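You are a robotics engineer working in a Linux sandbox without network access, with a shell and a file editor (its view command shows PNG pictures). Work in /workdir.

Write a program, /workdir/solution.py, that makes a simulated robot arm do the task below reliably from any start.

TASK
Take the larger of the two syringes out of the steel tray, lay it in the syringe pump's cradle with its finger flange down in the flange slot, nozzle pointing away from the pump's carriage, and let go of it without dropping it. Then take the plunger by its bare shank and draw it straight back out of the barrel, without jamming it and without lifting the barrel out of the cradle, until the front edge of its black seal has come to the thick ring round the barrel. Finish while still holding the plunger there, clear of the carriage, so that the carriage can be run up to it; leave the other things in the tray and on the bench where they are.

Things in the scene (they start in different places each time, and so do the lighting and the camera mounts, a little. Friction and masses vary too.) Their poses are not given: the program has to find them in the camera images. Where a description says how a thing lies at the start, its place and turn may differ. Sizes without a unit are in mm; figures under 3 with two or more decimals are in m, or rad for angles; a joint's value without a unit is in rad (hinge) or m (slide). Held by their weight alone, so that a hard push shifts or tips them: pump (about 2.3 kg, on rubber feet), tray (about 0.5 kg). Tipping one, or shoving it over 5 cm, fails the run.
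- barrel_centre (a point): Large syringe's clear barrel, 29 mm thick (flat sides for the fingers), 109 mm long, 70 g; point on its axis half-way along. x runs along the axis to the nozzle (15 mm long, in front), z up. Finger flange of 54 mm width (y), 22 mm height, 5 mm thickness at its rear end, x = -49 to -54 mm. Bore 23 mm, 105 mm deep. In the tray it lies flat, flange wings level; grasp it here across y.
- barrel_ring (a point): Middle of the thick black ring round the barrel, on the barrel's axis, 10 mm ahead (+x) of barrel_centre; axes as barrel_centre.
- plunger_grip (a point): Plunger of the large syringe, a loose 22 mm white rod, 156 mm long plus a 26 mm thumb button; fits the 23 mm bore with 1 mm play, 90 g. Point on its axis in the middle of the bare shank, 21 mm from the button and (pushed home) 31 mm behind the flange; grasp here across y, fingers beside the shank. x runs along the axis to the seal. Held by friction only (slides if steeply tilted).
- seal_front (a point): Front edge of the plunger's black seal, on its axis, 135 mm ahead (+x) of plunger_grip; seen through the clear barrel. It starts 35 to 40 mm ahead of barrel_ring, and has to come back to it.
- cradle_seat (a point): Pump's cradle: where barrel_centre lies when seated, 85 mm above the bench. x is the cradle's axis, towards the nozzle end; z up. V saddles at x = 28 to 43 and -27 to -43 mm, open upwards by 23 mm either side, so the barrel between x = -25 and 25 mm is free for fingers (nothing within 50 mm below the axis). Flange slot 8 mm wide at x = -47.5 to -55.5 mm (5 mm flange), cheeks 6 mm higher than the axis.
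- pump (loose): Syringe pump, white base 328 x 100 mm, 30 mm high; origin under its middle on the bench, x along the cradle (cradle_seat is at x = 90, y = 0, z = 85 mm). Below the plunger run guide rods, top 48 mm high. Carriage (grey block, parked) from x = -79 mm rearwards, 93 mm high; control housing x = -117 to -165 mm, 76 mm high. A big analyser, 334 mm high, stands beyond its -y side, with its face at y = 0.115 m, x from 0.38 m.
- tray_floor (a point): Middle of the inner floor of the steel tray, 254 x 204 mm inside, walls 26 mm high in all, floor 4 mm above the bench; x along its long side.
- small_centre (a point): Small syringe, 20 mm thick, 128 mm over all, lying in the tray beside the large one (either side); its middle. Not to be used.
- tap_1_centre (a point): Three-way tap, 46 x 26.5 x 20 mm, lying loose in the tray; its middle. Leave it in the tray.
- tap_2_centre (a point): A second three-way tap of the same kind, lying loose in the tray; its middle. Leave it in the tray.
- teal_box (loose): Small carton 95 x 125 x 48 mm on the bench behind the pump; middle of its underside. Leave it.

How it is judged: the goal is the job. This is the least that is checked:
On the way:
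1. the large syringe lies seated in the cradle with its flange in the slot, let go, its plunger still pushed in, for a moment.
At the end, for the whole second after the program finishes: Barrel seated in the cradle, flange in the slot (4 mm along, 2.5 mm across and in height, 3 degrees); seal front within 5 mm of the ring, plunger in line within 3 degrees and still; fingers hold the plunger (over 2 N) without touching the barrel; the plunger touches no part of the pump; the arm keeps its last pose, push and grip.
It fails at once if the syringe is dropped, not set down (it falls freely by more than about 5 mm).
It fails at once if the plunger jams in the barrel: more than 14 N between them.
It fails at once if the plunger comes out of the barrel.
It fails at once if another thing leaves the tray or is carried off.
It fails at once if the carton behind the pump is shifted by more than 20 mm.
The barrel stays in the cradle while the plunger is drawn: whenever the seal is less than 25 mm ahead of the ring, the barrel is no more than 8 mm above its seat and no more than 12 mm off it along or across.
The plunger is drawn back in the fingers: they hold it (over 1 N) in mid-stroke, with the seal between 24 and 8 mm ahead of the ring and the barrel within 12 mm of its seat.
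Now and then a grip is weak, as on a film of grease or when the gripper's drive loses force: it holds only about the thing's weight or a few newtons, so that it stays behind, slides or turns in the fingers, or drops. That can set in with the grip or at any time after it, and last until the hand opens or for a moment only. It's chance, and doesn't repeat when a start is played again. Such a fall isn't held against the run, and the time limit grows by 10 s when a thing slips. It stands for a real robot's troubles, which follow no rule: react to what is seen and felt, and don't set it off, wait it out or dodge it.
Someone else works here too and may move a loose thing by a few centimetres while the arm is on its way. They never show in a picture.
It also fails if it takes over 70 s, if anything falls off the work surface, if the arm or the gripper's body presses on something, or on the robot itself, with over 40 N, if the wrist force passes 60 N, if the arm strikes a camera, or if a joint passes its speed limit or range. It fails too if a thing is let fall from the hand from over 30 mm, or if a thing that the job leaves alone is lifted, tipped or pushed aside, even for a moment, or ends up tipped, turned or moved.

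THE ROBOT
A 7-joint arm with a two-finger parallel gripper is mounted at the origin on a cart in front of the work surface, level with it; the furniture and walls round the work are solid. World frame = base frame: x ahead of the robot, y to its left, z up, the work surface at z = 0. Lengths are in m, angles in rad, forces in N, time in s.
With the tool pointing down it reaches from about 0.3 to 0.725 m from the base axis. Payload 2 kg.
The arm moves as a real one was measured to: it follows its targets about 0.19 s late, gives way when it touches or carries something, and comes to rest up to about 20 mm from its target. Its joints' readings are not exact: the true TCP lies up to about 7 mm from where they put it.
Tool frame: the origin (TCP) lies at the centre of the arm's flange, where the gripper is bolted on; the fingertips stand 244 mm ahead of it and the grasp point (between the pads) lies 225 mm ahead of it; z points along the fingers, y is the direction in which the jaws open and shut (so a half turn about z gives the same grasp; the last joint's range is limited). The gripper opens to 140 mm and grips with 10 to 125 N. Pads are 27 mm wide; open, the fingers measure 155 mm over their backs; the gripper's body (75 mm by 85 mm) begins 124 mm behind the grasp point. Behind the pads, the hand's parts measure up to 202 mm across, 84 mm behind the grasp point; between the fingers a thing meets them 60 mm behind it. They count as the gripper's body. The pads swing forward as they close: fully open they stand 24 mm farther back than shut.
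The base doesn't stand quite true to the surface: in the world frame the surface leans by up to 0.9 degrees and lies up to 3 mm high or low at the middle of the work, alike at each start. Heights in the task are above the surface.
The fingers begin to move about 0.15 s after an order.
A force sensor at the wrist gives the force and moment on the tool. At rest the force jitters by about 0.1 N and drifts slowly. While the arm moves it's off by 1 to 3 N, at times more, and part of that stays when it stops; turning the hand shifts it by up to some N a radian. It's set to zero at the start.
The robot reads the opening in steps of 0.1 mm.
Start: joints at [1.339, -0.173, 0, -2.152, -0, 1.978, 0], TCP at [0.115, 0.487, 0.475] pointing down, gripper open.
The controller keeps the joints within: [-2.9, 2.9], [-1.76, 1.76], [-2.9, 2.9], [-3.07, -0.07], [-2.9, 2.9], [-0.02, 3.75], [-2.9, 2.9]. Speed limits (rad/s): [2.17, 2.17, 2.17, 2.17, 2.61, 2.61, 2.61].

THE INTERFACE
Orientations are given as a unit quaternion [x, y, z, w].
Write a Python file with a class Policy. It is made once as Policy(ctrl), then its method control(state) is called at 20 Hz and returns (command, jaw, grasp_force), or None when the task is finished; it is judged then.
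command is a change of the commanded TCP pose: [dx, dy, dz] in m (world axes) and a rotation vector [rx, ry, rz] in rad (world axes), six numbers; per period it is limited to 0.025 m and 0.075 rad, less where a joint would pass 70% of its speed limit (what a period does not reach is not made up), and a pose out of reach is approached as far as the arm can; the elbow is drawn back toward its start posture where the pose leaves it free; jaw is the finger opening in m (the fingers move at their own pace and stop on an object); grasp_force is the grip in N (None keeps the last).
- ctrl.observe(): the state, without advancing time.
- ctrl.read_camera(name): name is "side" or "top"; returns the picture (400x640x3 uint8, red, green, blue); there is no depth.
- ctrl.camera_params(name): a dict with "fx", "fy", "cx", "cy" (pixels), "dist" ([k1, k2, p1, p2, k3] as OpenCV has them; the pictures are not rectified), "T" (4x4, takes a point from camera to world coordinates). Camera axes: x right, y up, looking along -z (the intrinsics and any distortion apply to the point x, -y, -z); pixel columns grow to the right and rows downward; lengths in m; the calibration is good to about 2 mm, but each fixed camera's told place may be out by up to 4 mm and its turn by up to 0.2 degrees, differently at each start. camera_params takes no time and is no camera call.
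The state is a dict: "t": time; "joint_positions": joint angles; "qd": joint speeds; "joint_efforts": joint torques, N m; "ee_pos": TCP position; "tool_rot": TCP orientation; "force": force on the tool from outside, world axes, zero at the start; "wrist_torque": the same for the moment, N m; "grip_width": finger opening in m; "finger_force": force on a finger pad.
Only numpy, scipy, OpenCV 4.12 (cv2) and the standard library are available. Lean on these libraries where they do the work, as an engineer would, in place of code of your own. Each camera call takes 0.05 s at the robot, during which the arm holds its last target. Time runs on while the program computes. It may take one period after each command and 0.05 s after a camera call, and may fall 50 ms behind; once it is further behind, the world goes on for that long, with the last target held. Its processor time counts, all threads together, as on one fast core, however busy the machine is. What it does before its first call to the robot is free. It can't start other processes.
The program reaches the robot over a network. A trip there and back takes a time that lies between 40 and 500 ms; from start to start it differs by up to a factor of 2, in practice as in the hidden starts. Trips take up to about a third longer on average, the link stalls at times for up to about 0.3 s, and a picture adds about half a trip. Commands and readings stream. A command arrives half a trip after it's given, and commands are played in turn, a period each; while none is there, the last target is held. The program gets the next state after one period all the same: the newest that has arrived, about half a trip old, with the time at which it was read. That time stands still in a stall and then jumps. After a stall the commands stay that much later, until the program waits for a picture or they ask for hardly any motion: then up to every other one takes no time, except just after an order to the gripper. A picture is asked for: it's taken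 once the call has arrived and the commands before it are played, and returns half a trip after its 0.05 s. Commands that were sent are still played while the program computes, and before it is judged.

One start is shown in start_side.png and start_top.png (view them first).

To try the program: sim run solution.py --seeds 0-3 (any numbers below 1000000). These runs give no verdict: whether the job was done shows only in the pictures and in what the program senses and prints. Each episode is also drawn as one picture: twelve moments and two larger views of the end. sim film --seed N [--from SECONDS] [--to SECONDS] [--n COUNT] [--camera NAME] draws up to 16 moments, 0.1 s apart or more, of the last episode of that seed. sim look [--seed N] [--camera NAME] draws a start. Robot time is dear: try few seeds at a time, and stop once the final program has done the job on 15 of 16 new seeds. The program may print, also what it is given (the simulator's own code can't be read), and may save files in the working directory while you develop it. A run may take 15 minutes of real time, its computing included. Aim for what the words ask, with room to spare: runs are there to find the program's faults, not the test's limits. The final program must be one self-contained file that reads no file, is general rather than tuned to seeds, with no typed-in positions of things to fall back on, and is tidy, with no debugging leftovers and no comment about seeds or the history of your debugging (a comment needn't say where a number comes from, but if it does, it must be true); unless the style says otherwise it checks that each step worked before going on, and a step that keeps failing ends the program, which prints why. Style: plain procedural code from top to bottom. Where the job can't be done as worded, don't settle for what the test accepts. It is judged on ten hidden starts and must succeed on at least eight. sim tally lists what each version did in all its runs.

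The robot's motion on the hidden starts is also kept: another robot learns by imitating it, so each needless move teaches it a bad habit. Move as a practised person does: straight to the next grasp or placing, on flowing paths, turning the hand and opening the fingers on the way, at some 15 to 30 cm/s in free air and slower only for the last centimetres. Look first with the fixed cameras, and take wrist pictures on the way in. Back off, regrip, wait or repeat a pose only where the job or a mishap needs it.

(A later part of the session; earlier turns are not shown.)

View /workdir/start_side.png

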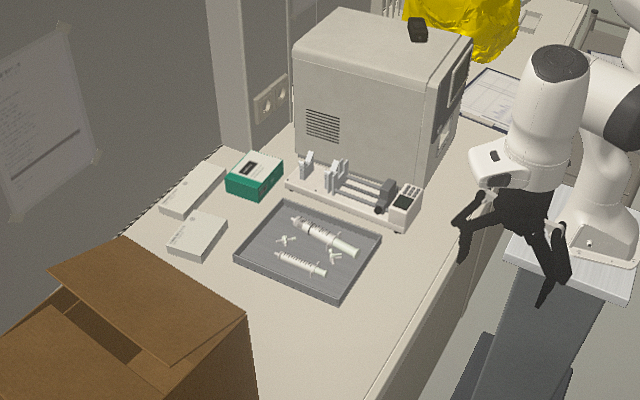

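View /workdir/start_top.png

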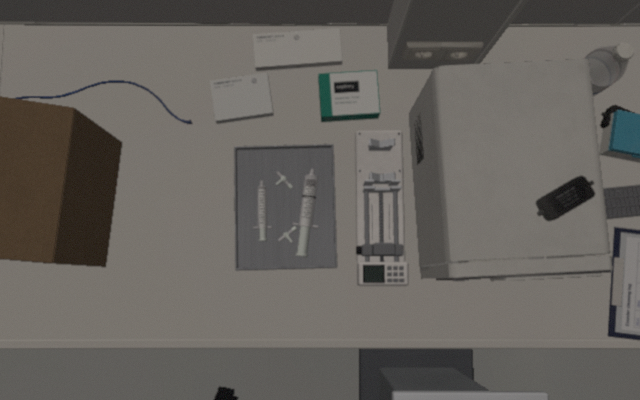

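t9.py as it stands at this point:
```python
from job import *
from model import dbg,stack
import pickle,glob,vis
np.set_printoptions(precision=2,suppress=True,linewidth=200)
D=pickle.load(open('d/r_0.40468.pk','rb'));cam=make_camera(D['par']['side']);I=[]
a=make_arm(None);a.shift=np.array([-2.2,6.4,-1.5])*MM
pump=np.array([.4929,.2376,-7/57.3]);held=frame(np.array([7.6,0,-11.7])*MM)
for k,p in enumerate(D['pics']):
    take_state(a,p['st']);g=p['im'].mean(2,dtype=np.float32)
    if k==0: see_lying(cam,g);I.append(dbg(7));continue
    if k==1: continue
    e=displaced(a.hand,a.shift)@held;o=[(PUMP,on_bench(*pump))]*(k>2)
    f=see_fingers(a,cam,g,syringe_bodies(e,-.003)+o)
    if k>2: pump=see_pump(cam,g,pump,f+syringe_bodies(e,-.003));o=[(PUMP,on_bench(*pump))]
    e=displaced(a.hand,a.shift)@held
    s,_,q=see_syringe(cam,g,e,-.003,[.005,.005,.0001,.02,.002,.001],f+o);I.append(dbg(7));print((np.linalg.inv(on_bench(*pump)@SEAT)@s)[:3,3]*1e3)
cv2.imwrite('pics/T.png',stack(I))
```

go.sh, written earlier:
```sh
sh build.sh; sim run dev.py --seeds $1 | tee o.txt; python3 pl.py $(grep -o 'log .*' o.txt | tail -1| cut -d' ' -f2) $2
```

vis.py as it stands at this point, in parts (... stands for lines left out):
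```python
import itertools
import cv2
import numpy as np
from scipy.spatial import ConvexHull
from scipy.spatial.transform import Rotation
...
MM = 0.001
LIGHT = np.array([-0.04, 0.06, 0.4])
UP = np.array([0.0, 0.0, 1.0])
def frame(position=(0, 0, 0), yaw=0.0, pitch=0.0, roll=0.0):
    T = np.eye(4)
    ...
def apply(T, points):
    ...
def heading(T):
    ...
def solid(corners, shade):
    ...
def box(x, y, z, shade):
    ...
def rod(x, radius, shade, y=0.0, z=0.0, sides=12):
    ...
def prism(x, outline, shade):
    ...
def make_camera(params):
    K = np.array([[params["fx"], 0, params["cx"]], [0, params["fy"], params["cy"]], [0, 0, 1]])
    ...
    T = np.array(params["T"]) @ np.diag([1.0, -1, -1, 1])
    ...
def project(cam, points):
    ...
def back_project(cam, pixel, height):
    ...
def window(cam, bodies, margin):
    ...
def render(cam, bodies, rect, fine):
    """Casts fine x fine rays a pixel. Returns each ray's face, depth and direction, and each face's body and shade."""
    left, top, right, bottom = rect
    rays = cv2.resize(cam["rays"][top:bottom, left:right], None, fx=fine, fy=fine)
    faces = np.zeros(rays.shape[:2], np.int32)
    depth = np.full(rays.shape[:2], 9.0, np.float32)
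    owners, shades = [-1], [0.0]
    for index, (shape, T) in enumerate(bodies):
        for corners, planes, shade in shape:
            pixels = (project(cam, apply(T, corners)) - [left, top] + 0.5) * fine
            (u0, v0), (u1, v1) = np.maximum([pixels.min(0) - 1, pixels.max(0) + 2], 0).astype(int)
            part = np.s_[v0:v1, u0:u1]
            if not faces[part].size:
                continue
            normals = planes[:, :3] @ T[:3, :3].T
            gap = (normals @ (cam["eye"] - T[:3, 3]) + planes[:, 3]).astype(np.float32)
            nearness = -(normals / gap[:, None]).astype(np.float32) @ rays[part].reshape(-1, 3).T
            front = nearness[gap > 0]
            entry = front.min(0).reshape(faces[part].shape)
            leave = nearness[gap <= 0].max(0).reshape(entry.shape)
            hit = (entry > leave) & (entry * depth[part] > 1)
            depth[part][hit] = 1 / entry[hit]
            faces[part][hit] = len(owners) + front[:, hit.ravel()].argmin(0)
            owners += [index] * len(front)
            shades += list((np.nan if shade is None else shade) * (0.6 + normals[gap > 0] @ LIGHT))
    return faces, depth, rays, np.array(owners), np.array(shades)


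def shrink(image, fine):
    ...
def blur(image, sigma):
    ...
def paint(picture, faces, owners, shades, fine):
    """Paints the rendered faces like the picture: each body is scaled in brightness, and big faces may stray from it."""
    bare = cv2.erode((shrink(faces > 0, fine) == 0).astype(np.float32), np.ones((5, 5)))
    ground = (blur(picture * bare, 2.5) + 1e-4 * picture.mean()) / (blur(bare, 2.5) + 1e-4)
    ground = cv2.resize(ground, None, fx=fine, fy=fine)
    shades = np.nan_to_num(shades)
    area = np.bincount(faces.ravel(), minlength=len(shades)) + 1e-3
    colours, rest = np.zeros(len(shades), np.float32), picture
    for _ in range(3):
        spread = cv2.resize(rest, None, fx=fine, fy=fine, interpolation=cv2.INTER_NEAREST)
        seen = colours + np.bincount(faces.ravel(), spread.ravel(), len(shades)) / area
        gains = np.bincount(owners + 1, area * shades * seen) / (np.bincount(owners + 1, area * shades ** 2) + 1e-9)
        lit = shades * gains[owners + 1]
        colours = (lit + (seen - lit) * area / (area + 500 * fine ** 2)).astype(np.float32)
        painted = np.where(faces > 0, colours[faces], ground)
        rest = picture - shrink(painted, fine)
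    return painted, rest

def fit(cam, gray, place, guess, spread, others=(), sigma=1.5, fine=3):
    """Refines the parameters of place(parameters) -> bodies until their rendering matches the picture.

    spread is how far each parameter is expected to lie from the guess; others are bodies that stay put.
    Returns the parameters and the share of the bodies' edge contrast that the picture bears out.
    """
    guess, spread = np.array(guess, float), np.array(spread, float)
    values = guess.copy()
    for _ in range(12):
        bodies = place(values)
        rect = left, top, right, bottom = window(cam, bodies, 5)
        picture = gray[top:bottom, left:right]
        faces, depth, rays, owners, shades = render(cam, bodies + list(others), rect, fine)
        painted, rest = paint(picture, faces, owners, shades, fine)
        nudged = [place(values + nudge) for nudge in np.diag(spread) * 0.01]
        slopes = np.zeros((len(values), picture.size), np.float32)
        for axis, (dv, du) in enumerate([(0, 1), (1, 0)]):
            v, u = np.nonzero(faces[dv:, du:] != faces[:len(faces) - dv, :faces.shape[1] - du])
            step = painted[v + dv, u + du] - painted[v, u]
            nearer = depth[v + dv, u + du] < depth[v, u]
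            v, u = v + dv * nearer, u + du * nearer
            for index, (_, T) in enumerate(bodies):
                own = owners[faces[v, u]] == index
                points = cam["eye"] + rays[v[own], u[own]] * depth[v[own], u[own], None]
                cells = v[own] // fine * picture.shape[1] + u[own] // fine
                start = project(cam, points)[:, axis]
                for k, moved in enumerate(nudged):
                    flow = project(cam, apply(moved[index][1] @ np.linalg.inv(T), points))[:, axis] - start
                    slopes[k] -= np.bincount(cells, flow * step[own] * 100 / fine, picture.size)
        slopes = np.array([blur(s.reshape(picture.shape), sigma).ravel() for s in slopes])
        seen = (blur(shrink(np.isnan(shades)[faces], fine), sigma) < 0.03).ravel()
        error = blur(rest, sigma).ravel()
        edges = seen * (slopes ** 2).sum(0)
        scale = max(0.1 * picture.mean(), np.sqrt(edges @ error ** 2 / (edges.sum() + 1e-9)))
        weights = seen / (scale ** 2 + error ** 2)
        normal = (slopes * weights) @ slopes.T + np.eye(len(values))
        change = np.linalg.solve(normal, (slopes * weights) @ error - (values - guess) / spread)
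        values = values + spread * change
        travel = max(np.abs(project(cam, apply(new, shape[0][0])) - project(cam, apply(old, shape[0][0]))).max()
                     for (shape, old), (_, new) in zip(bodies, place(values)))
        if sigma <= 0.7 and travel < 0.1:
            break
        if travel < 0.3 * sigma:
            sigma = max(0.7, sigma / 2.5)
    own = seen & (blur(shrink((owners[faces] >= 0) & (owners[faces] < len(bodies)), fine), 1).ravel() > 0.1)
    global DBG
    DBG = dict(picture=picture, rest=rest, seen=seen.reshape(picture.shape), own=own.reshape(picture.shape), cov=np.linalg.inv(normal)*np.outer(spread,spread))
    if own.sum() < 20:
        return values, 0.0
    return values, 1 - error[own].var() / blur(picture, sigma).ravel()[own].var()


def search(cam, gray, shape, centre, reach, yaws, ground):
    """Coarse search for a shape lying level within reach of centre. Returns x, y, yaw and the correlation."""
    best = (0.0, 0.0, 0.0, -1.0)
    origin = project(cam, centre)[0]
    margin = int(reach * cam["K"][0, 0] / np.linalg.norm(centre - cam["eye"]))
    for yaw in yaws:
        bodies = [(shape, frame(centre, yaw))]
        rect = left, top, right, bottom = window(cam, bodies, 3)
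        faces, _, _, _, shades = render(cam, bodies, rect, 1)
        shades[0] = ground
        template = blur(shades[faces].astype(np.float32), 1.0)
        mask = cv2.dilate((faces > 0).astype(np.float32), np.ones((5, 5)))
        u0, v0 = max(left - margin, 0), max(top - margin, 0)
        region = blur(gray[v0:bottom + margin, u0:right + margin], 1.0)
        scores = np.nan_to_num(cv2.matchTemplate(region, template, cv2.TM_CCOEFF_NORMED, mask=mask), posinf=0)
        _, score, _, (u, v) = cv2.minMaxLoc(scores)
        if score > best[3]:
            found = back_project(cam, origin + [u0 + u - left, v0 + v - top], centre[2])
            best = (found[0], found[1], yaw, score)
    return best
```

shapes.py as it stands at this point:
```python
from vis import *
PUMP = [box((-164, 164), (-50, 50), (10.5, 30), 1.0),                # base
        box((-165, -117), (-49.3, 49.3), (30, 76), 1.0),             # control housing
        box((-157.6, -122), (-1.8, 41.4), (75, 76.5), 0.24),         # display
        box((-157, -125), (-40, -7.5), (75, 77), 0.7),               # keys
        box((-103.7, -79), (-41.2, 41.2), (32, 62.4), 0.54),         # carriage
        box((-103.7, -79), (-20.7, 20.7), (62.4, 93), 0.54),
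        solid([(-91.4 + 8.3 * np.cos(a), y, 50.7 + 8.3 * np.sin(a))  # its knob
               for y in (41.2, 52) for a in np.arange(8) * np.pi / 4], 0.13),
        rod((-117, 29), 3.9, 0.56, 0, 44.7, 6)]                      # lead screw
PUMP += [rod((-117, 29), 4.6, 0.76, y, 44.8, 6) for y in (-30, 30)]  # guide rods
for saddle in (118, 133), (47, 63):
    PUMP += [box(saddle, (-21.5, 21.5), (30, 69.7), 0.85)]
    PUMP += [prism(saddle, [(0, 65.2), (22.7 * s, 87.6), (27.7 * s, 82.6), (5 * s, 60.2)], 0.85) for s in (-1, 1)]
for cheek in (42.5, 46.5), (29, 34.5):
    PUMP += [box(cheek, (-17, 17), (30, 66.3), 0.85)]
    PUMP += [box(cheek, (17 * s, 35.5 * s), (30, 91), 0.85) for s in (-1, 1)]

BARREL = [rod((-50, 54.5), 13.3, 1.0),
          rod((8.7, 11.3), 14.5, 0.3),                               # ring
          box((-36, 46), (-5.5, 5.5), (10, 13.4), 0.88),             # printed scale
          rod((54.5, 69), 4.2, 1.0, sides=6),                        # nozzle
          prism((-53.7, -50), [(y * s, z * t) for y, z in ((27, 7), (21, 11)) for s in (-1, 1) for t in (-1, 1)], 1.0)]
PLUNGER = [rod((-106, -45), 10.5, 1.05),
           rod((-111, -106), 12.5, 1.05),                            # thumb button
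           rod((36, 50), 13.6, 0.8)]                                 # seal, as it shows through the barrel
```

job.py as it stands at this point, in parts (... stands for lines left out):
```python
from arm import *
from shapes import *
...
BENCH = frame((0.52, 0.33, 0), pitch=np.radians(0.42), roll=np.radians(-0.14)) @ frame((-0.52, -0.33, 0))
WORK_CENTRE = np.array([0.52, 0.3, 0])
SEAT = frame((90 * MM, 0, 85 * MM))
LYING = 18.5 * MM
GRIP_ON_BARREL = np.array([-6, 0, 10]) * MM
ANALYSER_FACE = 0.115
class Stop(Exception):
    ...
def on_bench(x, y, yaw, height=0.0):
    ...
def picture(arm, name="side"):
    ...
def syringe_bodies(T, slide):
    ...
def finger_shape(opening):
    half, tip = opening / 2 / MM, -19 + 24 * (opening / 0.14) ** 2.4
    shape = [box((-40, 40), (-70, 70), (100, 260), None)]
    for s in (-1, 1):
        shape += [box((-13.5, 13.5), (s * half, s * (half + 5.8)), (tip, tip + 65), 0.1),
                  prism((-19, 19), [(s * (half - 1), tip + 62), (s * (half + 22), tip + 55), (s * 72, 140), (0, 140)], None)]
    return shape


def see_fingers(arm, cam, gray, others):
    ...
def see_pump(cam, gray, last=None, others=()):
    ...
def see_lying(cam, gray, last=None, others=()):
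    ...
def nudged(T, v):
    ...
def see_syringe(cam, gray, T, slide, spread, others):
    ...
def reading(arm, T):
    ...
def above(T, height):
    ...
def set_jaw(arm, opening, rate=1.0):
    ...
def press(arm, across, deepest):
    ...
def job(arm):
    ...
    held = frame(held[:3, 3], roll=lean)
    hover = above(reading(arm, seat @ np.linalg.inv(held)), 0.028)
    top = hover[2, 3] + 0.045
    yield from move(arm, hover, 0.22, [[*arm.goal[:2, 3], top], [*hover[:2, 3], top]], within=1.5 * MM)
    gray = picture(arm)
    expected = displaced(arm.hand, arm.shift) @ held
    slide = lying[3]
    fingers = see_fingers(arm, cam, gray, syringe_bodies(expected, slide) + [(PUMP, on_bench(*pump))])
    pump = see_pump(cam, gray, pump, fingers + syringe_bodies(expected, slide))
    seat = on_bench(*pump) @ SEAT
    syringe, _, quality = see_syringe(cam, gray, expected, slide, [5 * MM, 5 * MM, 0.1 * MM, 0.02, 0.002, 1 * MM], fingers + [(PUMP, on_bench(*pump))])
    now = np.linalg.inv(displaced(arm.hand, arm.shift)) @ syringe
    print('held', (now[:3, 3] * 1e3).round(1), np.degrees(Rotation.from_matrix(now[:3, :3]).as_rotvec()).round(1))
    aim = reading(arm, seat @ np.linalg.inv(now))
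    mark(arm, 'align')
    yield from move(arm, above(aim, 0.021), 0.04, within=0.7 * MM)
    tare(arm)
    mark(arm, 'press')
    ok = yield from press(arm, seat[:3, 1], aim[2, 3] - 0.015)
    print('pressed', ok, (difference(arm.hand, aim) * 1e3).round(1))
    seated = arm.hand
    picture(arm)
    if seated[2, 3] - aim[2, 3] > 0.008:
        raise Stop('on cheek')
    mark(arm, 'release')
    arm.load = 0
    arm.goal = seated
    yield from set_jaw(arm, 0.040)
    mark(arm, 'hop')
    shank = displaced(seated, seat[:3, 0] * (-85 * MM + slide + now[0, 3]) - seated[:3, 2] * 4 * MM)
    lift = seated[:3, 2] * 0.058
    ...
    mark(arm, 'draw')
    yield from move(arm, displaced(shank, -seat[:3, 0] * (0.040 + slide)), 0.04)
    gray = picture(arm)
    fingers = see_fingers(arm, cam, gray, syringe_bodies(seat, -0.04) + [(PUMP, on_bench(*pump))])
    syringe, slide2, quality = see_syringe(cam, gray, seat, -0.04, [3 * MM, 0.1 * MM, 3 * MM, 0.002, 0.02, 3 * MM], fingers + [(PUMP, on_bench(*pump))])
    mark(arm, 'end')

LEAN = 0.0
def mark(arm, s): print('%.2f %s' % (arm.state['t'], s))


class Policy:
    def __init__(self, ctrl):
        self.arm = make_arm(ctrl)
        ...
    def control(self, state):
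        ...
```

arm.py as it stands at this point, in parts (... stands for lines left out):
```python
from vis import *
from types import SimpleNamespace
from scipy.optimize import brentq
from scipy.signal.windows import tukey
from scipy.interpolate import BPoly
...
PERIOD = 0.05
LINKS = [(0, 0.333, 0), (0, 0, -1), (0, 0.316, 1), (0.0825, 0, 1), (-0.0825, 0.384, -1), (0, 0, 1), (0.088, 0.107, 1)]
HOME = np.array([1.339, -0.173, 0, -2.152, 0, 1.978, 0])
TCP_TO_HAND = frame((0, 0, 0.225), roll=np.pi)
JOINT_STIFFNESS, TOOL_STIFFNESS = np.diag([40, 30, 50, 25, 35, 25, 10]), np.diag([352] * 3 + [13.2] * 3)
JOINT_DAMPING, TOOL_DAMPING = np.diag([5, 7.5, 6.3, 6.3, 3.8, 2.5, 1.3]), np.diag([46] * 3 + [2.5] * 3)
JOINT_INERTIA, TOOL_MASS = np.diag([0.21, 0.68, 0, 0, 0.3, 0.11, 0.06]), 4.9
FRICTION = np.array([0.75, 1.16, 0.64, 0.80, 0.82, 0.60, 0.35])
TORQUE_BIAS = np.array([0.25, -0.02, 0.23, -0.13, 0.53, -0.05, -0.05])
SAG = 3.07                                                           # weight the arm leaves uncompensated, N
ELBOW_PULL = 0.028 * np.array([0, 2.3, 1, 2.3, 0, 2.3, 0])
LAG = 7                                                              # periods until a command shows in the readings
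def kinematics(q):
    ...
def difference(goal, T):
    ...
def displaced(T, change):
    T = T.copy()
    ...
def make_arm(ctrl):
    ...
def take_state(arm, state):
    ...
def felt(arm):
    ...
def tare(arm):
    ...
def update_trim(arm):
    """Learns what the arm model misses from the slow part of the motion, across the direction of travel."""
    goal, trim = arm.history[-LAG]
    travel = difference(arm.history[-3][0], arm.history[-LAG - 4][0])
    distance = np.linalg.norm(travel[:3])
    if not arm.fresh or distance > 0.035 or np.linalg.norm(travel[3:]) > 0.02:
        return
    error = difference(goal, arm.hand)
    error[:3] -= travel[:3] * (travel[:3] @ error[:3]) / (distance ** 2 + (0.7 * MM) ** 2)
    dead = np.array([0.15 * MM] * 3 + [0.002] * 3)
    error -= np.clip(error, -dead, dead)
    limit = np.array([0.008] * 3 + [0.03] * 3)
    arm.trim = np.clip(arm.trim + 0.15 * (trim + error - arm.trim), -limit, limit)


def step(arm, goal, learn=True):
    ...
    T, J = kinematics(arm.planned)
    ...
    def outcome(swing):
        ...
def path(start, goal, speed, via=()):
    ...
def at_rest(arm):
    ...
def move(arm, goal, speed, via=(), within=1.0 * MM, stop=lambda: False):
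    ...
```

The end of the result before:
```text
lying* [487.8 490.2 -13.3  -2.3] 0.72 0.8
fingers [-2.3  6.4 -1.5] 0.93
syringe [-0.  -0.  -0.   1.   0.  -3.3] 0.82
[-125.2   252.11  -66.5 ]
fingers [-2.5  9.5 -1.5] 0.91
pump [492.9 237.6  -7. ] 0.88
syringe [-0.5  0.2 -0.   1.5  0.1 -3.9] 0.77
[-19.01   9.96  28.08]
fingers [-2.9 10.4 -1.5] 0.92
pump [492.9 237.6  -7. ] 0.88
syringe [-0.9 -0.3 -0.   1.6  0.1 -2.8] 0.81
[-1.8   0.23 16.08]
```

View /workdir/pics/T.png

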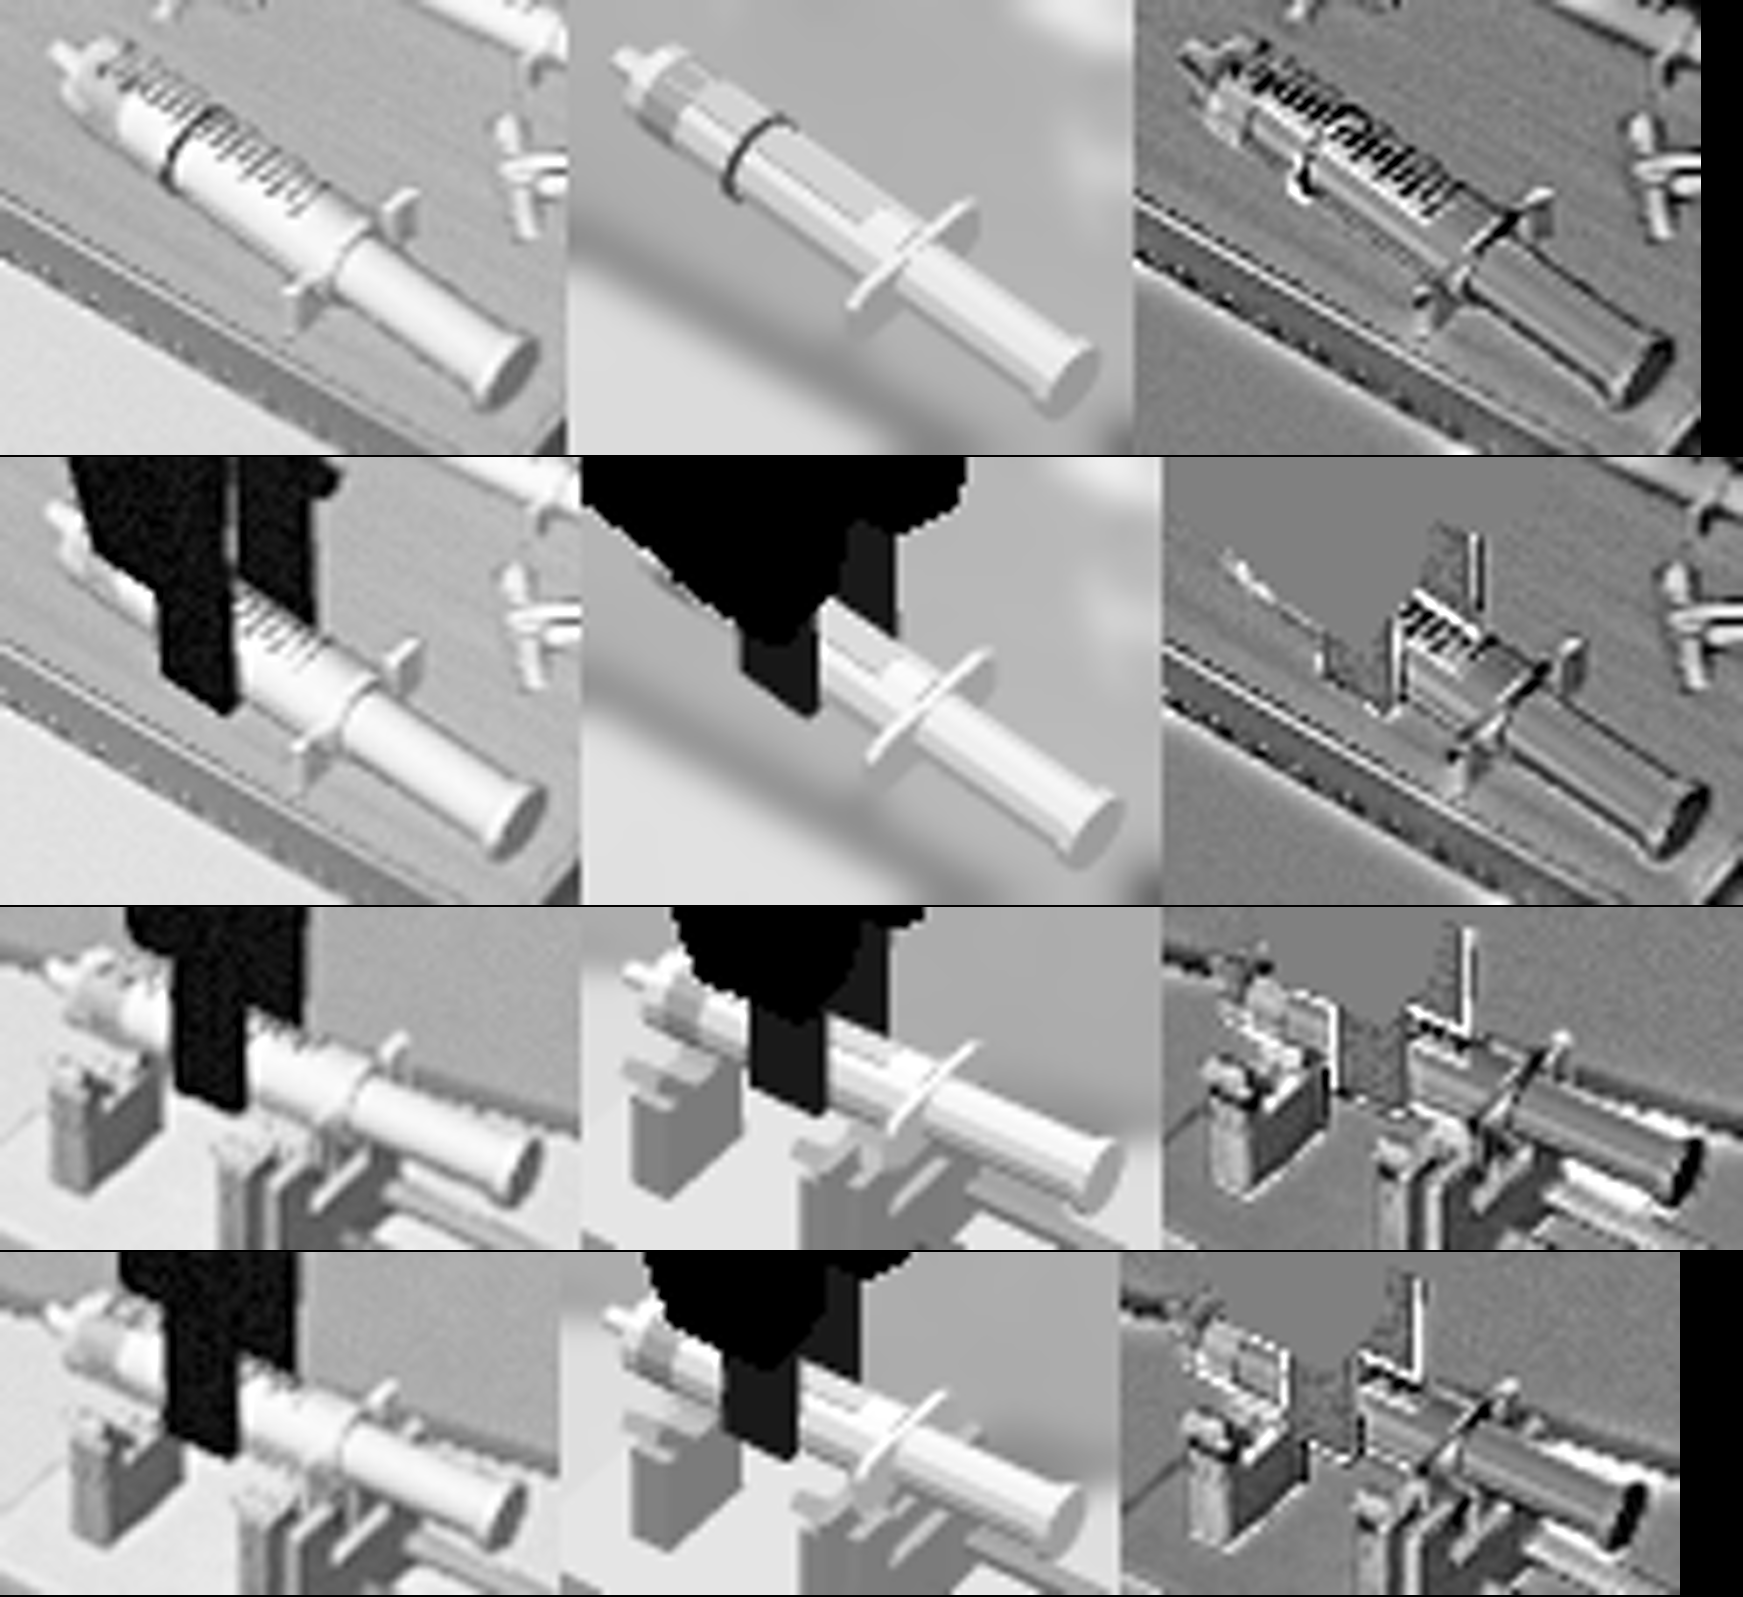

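```bash
cd /workdir; python3 - <<'E'
s=open('vis.py').read()
s=s.replace("owners, shades = [-1], [0.0]","owners, shades = [-1], [(0, 0)]")
s=s.replace("shades += list((np.nan if shade is None else shade) * (0.6 + normals[gap > 0] @ LIGHT))","shades += list((np.nan if shade is None else shade) * np.c_[0.6 + normals @ LIGHT, planes[:, 0]][gap > 0])")
s=s.replace("""        gains = np.bincount(owners + 1, area * shades * seen) / (np.bincount(owners + 1, area * shades ** 2) + 1e-9)
        lit = shades * gains[owners + 1]
""","""        lit = np.zeros(len(shades))
        for own in owners == np.arange(owners.max() + 1)[:, None]:
            weighted = shades[own].T * area[own]
            lit[own] = shades[own] @ np.linalg.solve(weighted @ shades[own] + np.diag([1, 50]), weighted @ seen[own])
""")
s=s.replace("np.isnan(shades)[faces]","np.isnan(shades)[faces, 0]").replace("shades[0] = ground","shades[0, 0] = ground").replace("blur(shades[faces].astype","blur(shades[faces, 0].astype")
open('vis.py','w').write(s)
s=open('shapes.py').read()
s=s.replace("rod((-50, 54.5)","rod((-53.9, 54.5)").replace("prism((-53.7, -50)","prism((-54, -49)")
open('shapes.py','w').write(s)
s=open('job.py').read()
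s=s.replace("prism((-19, 19), [(s * (half - 1), tip + 62), (s * (half + 22), tip + 55), (s * 72, 140), (0, 140)], None)","prism((-14, 14), [(s * half, tip + 66), (s * (half + 20), tip + 63), (s * 68, 140), (0, 140)], None)")
s=s.replace("""    fingers = see_fingers(arm, cam, gray, syringe_bodies(expected, slide) + [(PUMP, on_bench(*pump))])
    pump = see_pump(cam, gray, pump, fingers + syringe_bodies(expected, slide))
""","""    pump = see_pump(cam, gray, pump, [(finger_shape(0.029), displaced(arm.hand, arm.shift))] + syringe_bodies(expected, slide))
    fingers = see_fingers(arm, cam, gray, syringe_bodies(expected, slide) + [(PUMP, on_bench(*pump))])
    expected = displaced(arm.hand, arm.shift) @ held
""")
a=s.index("    mark(arm, 'align')");b=s.index("    mark(arm, 'release')")
s=s[:a]+"""    for offset in (0, 2 * MM, -2 * MM, 4 * MM, -4 * MM):
        mark(arm, 'align')
        yield from move(arm, displaced(aim, UP * 0.021 + offset * seat[:3, 0]), 0.04, within=0.7 * MM)
        tare(arm)
        mark(arm, 'press')
        ok = yield from press(arm, seat[:3, 1], aim[2, 3] - 0.015)
        print('pressed', ok, (difference(arm.hand, aim) * 1e3).round(1))
        if arm.hand[2, 3] - aim[2, 3] < 0.008:
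            break
    seated = arm.hand
    picture(arm)
    if FEEL:
        ends = []
        yield from move(arm, above(seated, 0.003), 0.03)
        tare(arm)
        for sg in (1, -1):
            for _ in range(80):
                if felt(arm) @ seat[:3, 0] * sg < -1.5: break
                yield step(arm, displaced(arm.goal, seat[:3, 0] * sg * 0.3 * MM), learn=False)
            ends.append(arm.hand)
        print('ENDS', [round(1e3 * difference(e, aim)[:3] @ seat[:3, 0], 2) for e in ends])
        arm.ends = ends + [seated]
        yield from move(arm, above(seated, 0.003), 0.03)
        yield from press(arm, seat[:3, 1], aim[2, 3] - 0.015)
        seated = arm.hand
"""+s[b:]
s=s.replace("LEAN = 0.0","LEAN = 0.0; FEEL = True")
open('job.py','w').write(s)
s=open('devtail.py').read()
s=s.replace("par=par)","par=par, ends=getattr(s.arm,'ends',None))")
open('devtail.py','w').write(s)
E
python3 t9.py; sh go.sh 2 11
```

View /workdir/pics/P.png

View /workdir/pics/I.png

```text
lying* [487.9 490.3 -13.1  -2.5] 0.73 0.8
fingers [-2.2  6.4 -1.5] 0.93
syringe [-0.1  0.1 -0.   1.2  0.  -3.3] 0.86
[-125.12  252.16  -66.5 ]
fingers [-2.5  9.6 -1.5] 0.92
pump [493.1 237.6  -7. ] 0.91
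syringe [-0.8  0.1 -0.   1.7  0.  -3.3] 0.82
[-19.53   9.96  28.08]
fingers [-2.9 10.3 -1.5] 0.93
pump [493.1 237.6  -7. ] 0.91
syringe [-0.9 -0.3 -0.   1.8  0.1 -2.6] 0.84
[-1.98  0.26 16.08]
seed 2: ran (34.13 s, 0.97 s of it while the program computed)
  peaks (forces smoothed over 0.04 s; joint_speed as a share of its limit): {'wrist_N': 4.33, 'joint_speed': 0.27}; upsets: ['pump was moved 19 mm at 9.2 s']
  printed:
    pump* [476.3 246.4  -7. ] 0.9 0.84
    lying* [487.9 490.3 -13.1  -2.5] 0.73 0.8
    0.26 approach
    fingers [-1.   3.7 -3. ] 0.93
    lying [488.6 490.6 -12.8  -3.2] 0.86
    4.59 descend
    6.68 close
    fingers [-1.4  5.2 -3. ] 0.95
    lying [488.6 492.7 -11.4  -3.1] 0.87
    SHIFT [-2.2  6.4 -1.4] [0.484 0.488 0.032]
    held [  7.   0. -12.] [-0.1  0.1  1.3]
    7.90 carry
    pump [493.  237.6  -7. ] 0.9
    pump* [493.1 237.6  -7. ] 0.9 0.81
    fingers [-2.7 10.  -1.4] 0.92
    syringe [-0.4 -0.3 -0.   1.7  0.  -2.8] 0.84
    held [  6.6  -0.3 -12. ] [-0.   0.   1.7]
    11.82 align
    13.94 press
    pressed True [-0.9 -0.3 15.6  1.1  1.1  1.5]
    14.71 align
    15.76 press
    pressed True [ 2.3 -1.2 -0.8 -0.3  0.5 -2.5]
    ENDS [np.float64(3.12), np.float64(-0.15)]
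    25.79 release
    26.23 hop
    fingers [-2.   8.7 -1.4] 0.95
    syringe [ 0.2 -0.  -0.6  0.   0.5 -2.5] 0.88
    hand in seat [-86.2  -2.7   7.5]
    29.52 close2
    30.39 draw
    fingers [-1.7  8.9 -1.4] 0.95
    syringe [  0.4   0.   -1.    0.    1.  -39.2] 0.73
    32.68 end
    log 0.40468
seed 2 drawn, picture: /workdir/pics/film_16_2.png
1 run
```

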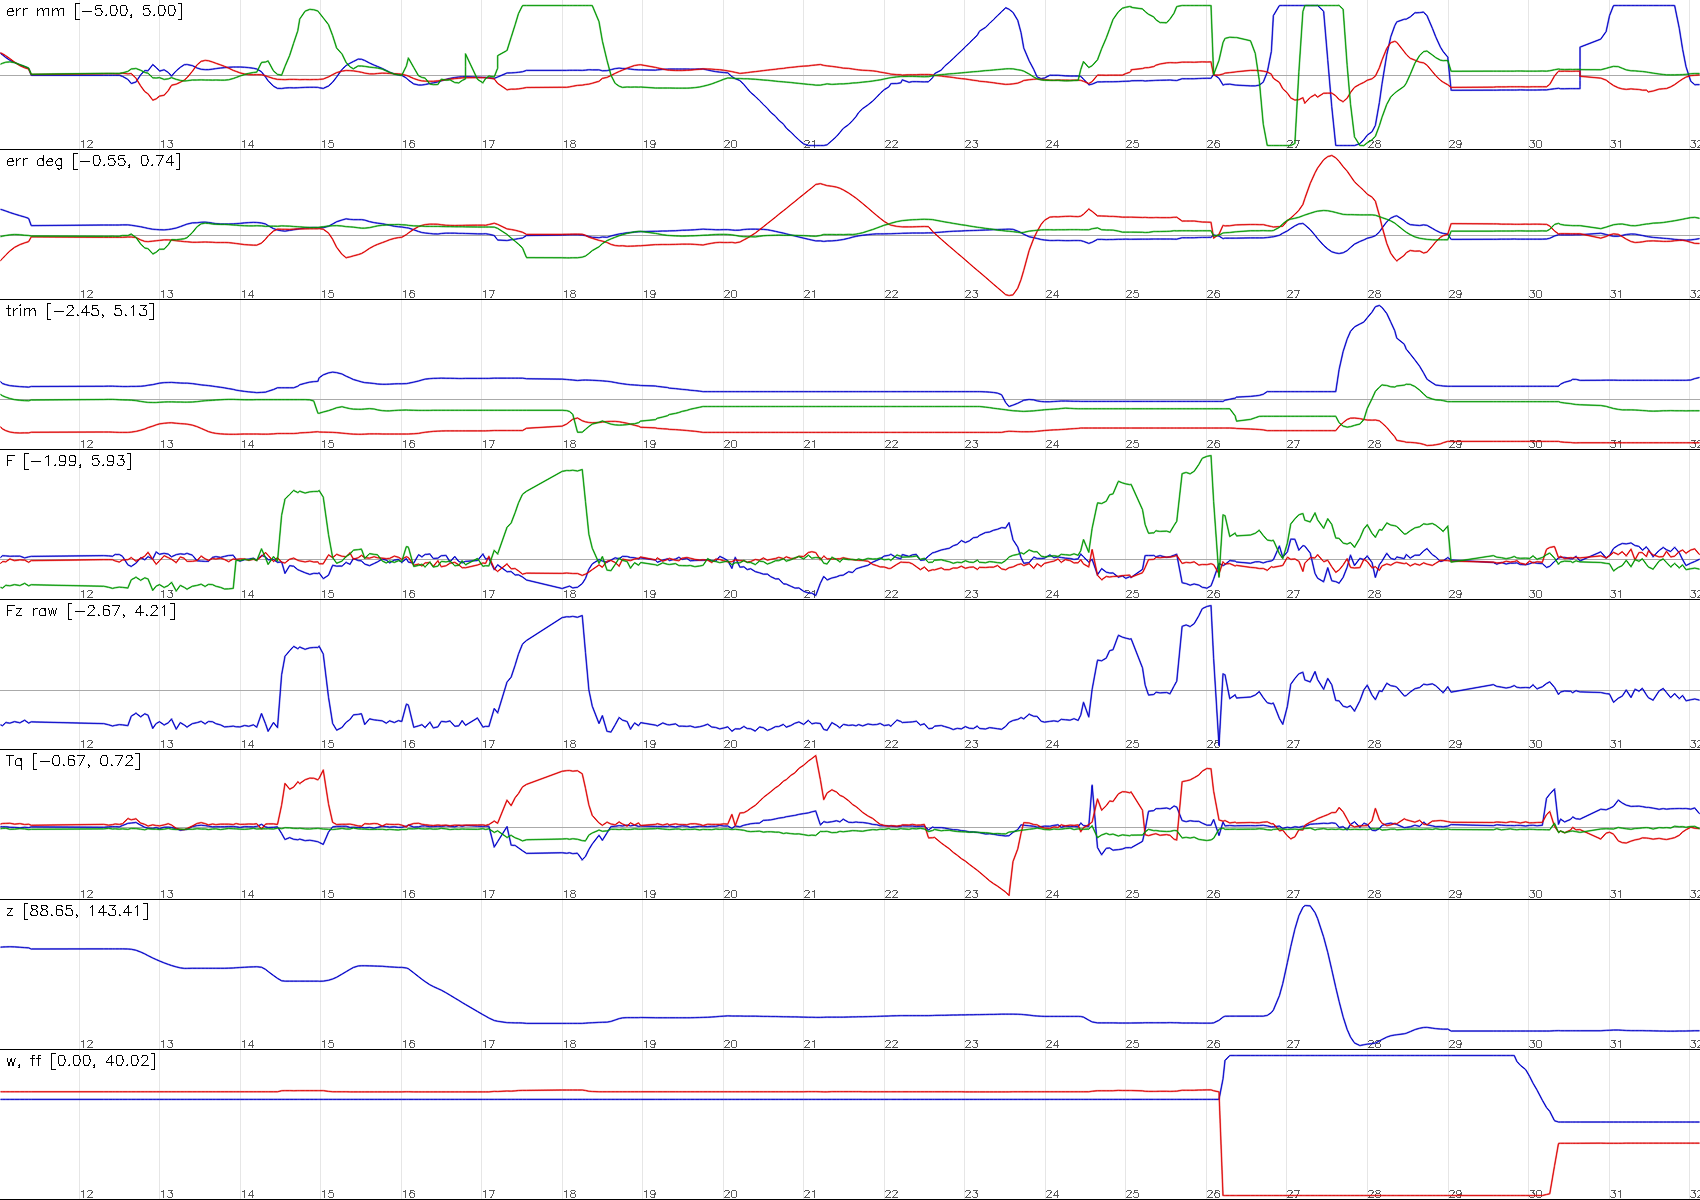

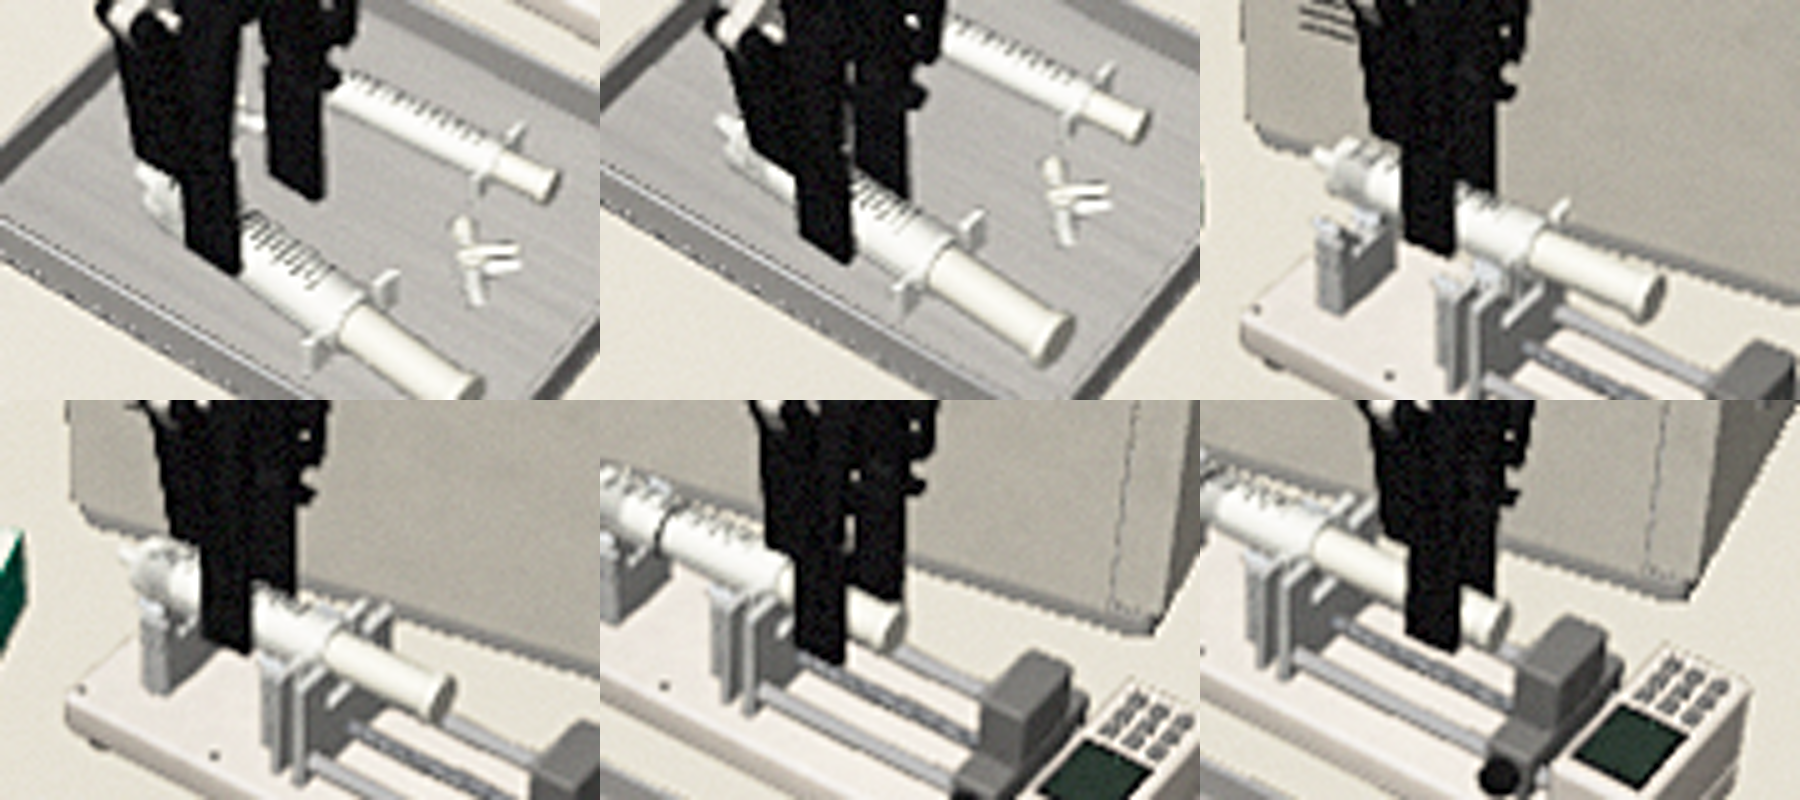

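```bash
cd /workdir; sed -i 's/rod((-106, -45), 10.5/rod((-106, 36), 10.5/' shapes.py; python3 - <<'E'
s=open('arm.py').read()
s=s.replace("""    if not arm.fresh or distance > 0.035 or np.linalg.norm(travel[3:]) > 0.02:
""","""    recent = np.array([g[:3, 3] for g, _ in arm.history])
    speed = np.linalg.norm(np.diff(recent, axis=0), axis=1).max() / PERIOD
    if not arm.fresh or speed > 0.05 or np.linalg.norm(travel[3:]) > 0.02:
""")
open('arm.py','w').write(s)
E
cp d/r_0.40468.pk d/keep_2.pk; sh go.sh 3-7 0 | grep -v '^    [0-9.]* \(align\|press\|close\|descend\|approach\|release\|draw\|hop\)'
```

```text
seed 3: ran (31.07 s, 1.12 s of it while the program computed)
  peaks (forces smoothed over 0.04 s; joint_speed as a share of its limit): {'wrist_N': 3.38, 'joint_speed': 0.27}; upsets: ['pump was moved 25 mm at 2.4 s']
  printed:
    pump* [ 4.641e+02  1.901e+02 -1.000e-01] 0.9 0.87
    lying* [483.3 472.   -3.6  -3.2] 0.79 0.8
    fingers [-3.9 -6.  -3. ] 0.92
    lying [483.4 472.   -3.6  -3.3] 0.85
    fingers [-3.6 -5.8 -3. ] 0.96
    lying [483.9 471.5  -2.5  -3.6] 0.88
    SHIFT [-2.8 -7.  -4.6] [0.481 0.479 0.032]
    held [ 5.4  0.  -9.1] [-0.1 -0.1  1. ]
    7.47 carry
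    pump [ 4.515e+02  2.116e+02 -1.000e-01] 0.91
    pump* [ 4.513e+02  2.116e+02 -1.000e-01] 0.91 0.82
    fingers [-2.6 -8.1 -4.6] 0.96
    syringe [-0.3  0.9  0.   0.8 -0.  -3.8] 0.67
    held [ 5.1  0.9 -9. ] [ 0.  -0.   0.8]
    pressed True [-0.1 -0.5 15.6  0.5  1.2 -1.3]
    pressed True [ 2.8 -2.8 -0.7 -2.3 -0.6 -1.5]
    ENDS [np.float64(4.54), np.float64(1.15)]
    fingers [-3.2 -8.2 -4.6] 0.89
    syringe [-0.7  0.   3.6  0.  -0.5 -2.3] 0.76
    hand in seat [-87.4  -4.3   4.5]
    fingers [-3.1 -8.9 -4.6] 0.88
    syringe [  0.3  -0.    3.6   0.    0.5 -41.5] 0.72
    29.67 end
    log 0.42011
seed 4: ran (33.07 s, 0.94 s of it while the program computed)
  peaks (forces smoothed over 0.04 s; joint_speed as a share of its limit): {'wrist_N': 3.57, 'joint_speed': 0.38}
  printed:
    pump* [615.7 121.   -7. ] 0.68 0.51
    lying* [474.6 301.1  -4.4  -1.5] 0.85 0.87
    fingers [-4.4 -3.  -3. ] 0.9
    lying [474.5 301.1  -4.5  -1.3] 0.87
    fingers [-4.3 -2.7 -3. ] 0.94
    lying [475.2 300.5  -3.4  -1.8] 0.89
    SHIFT [-3.8 -3.5 -3.9] [0.473 0.305 0.032]
    held [ 6.2  0.  -9.1] [-0.1 -0.1  1. ]
    8.32 carry
    pump [615.5 121.   -7. ] 0.69
    pump* [615.6 120.9  -7. ] 0.68 0.5
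    fingers [-4.   0.3 -3.9] 0.49
    syringe [-1.1  5.5 -0.   1.6 -0.  -2.8] 0.78
    held [ 5.1  5.5 -9.1] [ 0.  -0.   1.6]
    pressed True [-0.3 -0.1 16.   1.5 -0.1  1.7]
    pressed True [ 2.4 -2.9 -0.4 -2.1  0.1 -0.2]
    ENDS [np.float64(4.74), np.float64(1.36)]
    fingers [-5.2  0.7 -3.9] 0.6
    syringe [ 0.5  0.  -2.3  0.   2.2 -4.4] 0.44
    hand in seat [-86.5  -4.5   4.9]
    fingers [-5.7  3.2 -3.9] 0.65
    syringe [ -0.    0.   -6.4   0.    4.2 -44.9] 0.58
    31.62 end
    log 0.42129
seed 5: ran (31.86 s, 0.72 s of it while the program computed)
  peaks (forces smoothed over 0.04 s; joint_speed as a share of its limit): {'wrist_N': 3.61, 'joint_speed': 0.27}
  printed:
    pump* [477.4 190.   -4.2] 0.87 0.85
    lying* [469.8 444.5 -11.7  -3.5] 0.82 0.87
    fingers [-5.4 -1.9 -3. ] 0.92
    lying [470.1 444.3 -11.7  -3.8] 0.85
    fingers [-5.1 -1.1 -3. ] 0.95
    lying [470.2 443.5 -10.5  -3.9] 0.87
    SHIFT [-3.8 -3.4 -6. ] [0.47  0.448 0.032]
    held [ 4.4 -0.  -7.5] [-0.1 -0.1  1.1]
    8.06 carry
    pump [477.4 190.   -4.2] 0.87
    fingers [-3.6 -3.8 -6. ] 0.93
    syringe [-0.1  1.6  0.   0.7 -0.1 -4.3] 0.83
    held [ 4.4  1.6 -7.5] [ 0.  -0.1  0.7]
    pressed True [ 0.1  0.  15.4  1.2  1.   0.7]
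    pressed True [ 3.4 -5.6 -0.4 -1.5 -2.2 -2.5]
    ENDS [np.float64(4.32), np.float64(1.34)]
    fingers [-4.5 -2.5 -6. ] 0.89
    syringe [-2.5 -0.   3.8  0.  -0.7 -2.8] 0.84
    hand in seat [-87.2  -6.4   3.1]
    fingers [-4.4 -2.8 -6. ] 0.71
    syringe [ -1.7  -0.    3.6   0.    0.  -41.3] 0.79
    30.43 end
    log 0.39442
seed 6: ran (38.64 s, 0.69 s of it while the program computed)
  peaks (forces smoothed over 0.04 s; joint_speed as a share of its limit): {'wrist_N': 4.53, 'joint_speed': 0.29}
  printed:
    pump* [472.8 274.4   2.4] 0.9 0.78
    lying* [464.5 429.   -4.1  -2.8] 0.81 0.85
    fingers [-3.5 -2.8 -3. ] 0.94
    lying [464.6 429.1  -4.1  -3. ] 0.86
    fingers [-3.2 -2.3 -3. ] 0.96
    lying [465.3 428.4  -3.2  -3.3] 0.86
    SHIFT [-2.6 -3.4 -4.5] [0.462 0.432 0.032]
    held [ 5.8  0.  -8.6] [-0.1 -0.1  0.8]
    8.32 carry
    pump [472.9 274.4   2.4] 0.9
    fingers [-1.4 -6.3 -4.5] 0.91
    syringe [-1.   2.2  0.   1.1 -0.1 -3.5] 0.89
    held [ 4.8  2.2 -8.6] [ 0.  -0.1  1.1]
    pressed True [-0.   0.1 16.   0.4  1.2 -0.7]
    pressed True [ 1.8 -0.2 15.6  0.1  1.7 -0.4]
    pressed True [-2.  -0.3 15.9 -0.1  1.2 -0.5]
    pressed True [ 5.  -4.5 -0.4 -4.8 -1.4 -0.7]
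    ENDS [np.float64(5.11), np.float64(1.69)]
    fingers [-2.6 -4.  -4.5] 0.9
    syringe [ 0.8  0.   3.5  0.  -0.5 -1.6] 0.87
    hand in seat [-85.2  -5.3   4.3]
    fingers [-3.2 -3.7 -4.5] 0.9
    syringe [  1.9  -0.    3.3   0.    0.2 -40. ] 0.88
    37.22 end
    log 0.40314
seed 7: ran (31.75 s, 0.51 s of it while the program computed)
  peaks (forces smoothed over 0.04 s; joint_speed as a share of its limit): {'wrist_N': 5.38, 'joint_speed': 0.27}
  printed:
    pump* [468.8 185.2  -5. ] 0.86 0.86
    lying* [432.8 350.1   2.3  -2.1] 0.87 0.93
    fingers [-6.6  0.7 -3. ] 0.91
    lying [432.9 350.1   2.4  -2.3] 0.88
    fingers [-6.1  1.1 -3. ] 0.95
    lying [433.7 349.2   3.4  -2.3] 0.89
    SHIFT [-5.5 -0.3 -4.6] [0.434 0.349 0.033]
    held [ 5.5  0.  -8.8] [-0.1 -0.1  0.8]
    7.76 carry
    pump [468.9 185.2  -5. ] 0.87
    fingers [-5.4  0.4 -4.6] 0.84
    syringe [-1.   1.8  0.   1.  -0.1 -2.8] 0.9
    held [ 4.5  1.8 -8.8] [ 0.  -0.1  1. ]
    pressed True [-0.2 -0.1 15.8  1.8  0.6 -0.3]
    pressed True [ 2.9 -3.5 -0.5 -1.7 -0.6 -5.5]
    ENDS [np.float64(3.34), np.float64(0.26)]
    fingers [-5.9  0.8 -4.6] 0.91
    syringe [-2.3 -0.   3.2 -0.  -0.6 -1. ] 0.89
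    hand in seat [-85.4  -5.1   4.5]
    fingers [-5.8  0.7 -4.6] 0.94
    syringe [ -0.9  -0.    2.8   0.   -0.6 -41.3] 0.88
    30.36 end
    log 0.42101
seed 3 drawn, picture: /workdir/pics/film_21_3.png
seed 4 drawn, picture: /workdir/pics/film_21_4.png
seed 5 drawn, picture: /workdir/pics/film_21_5.png
seed 6 drawn, picture: /workdir/pics/film_21_6.png
seed 7 drawn, picture: /workdir/pics/film_21_7.png
5 run
```

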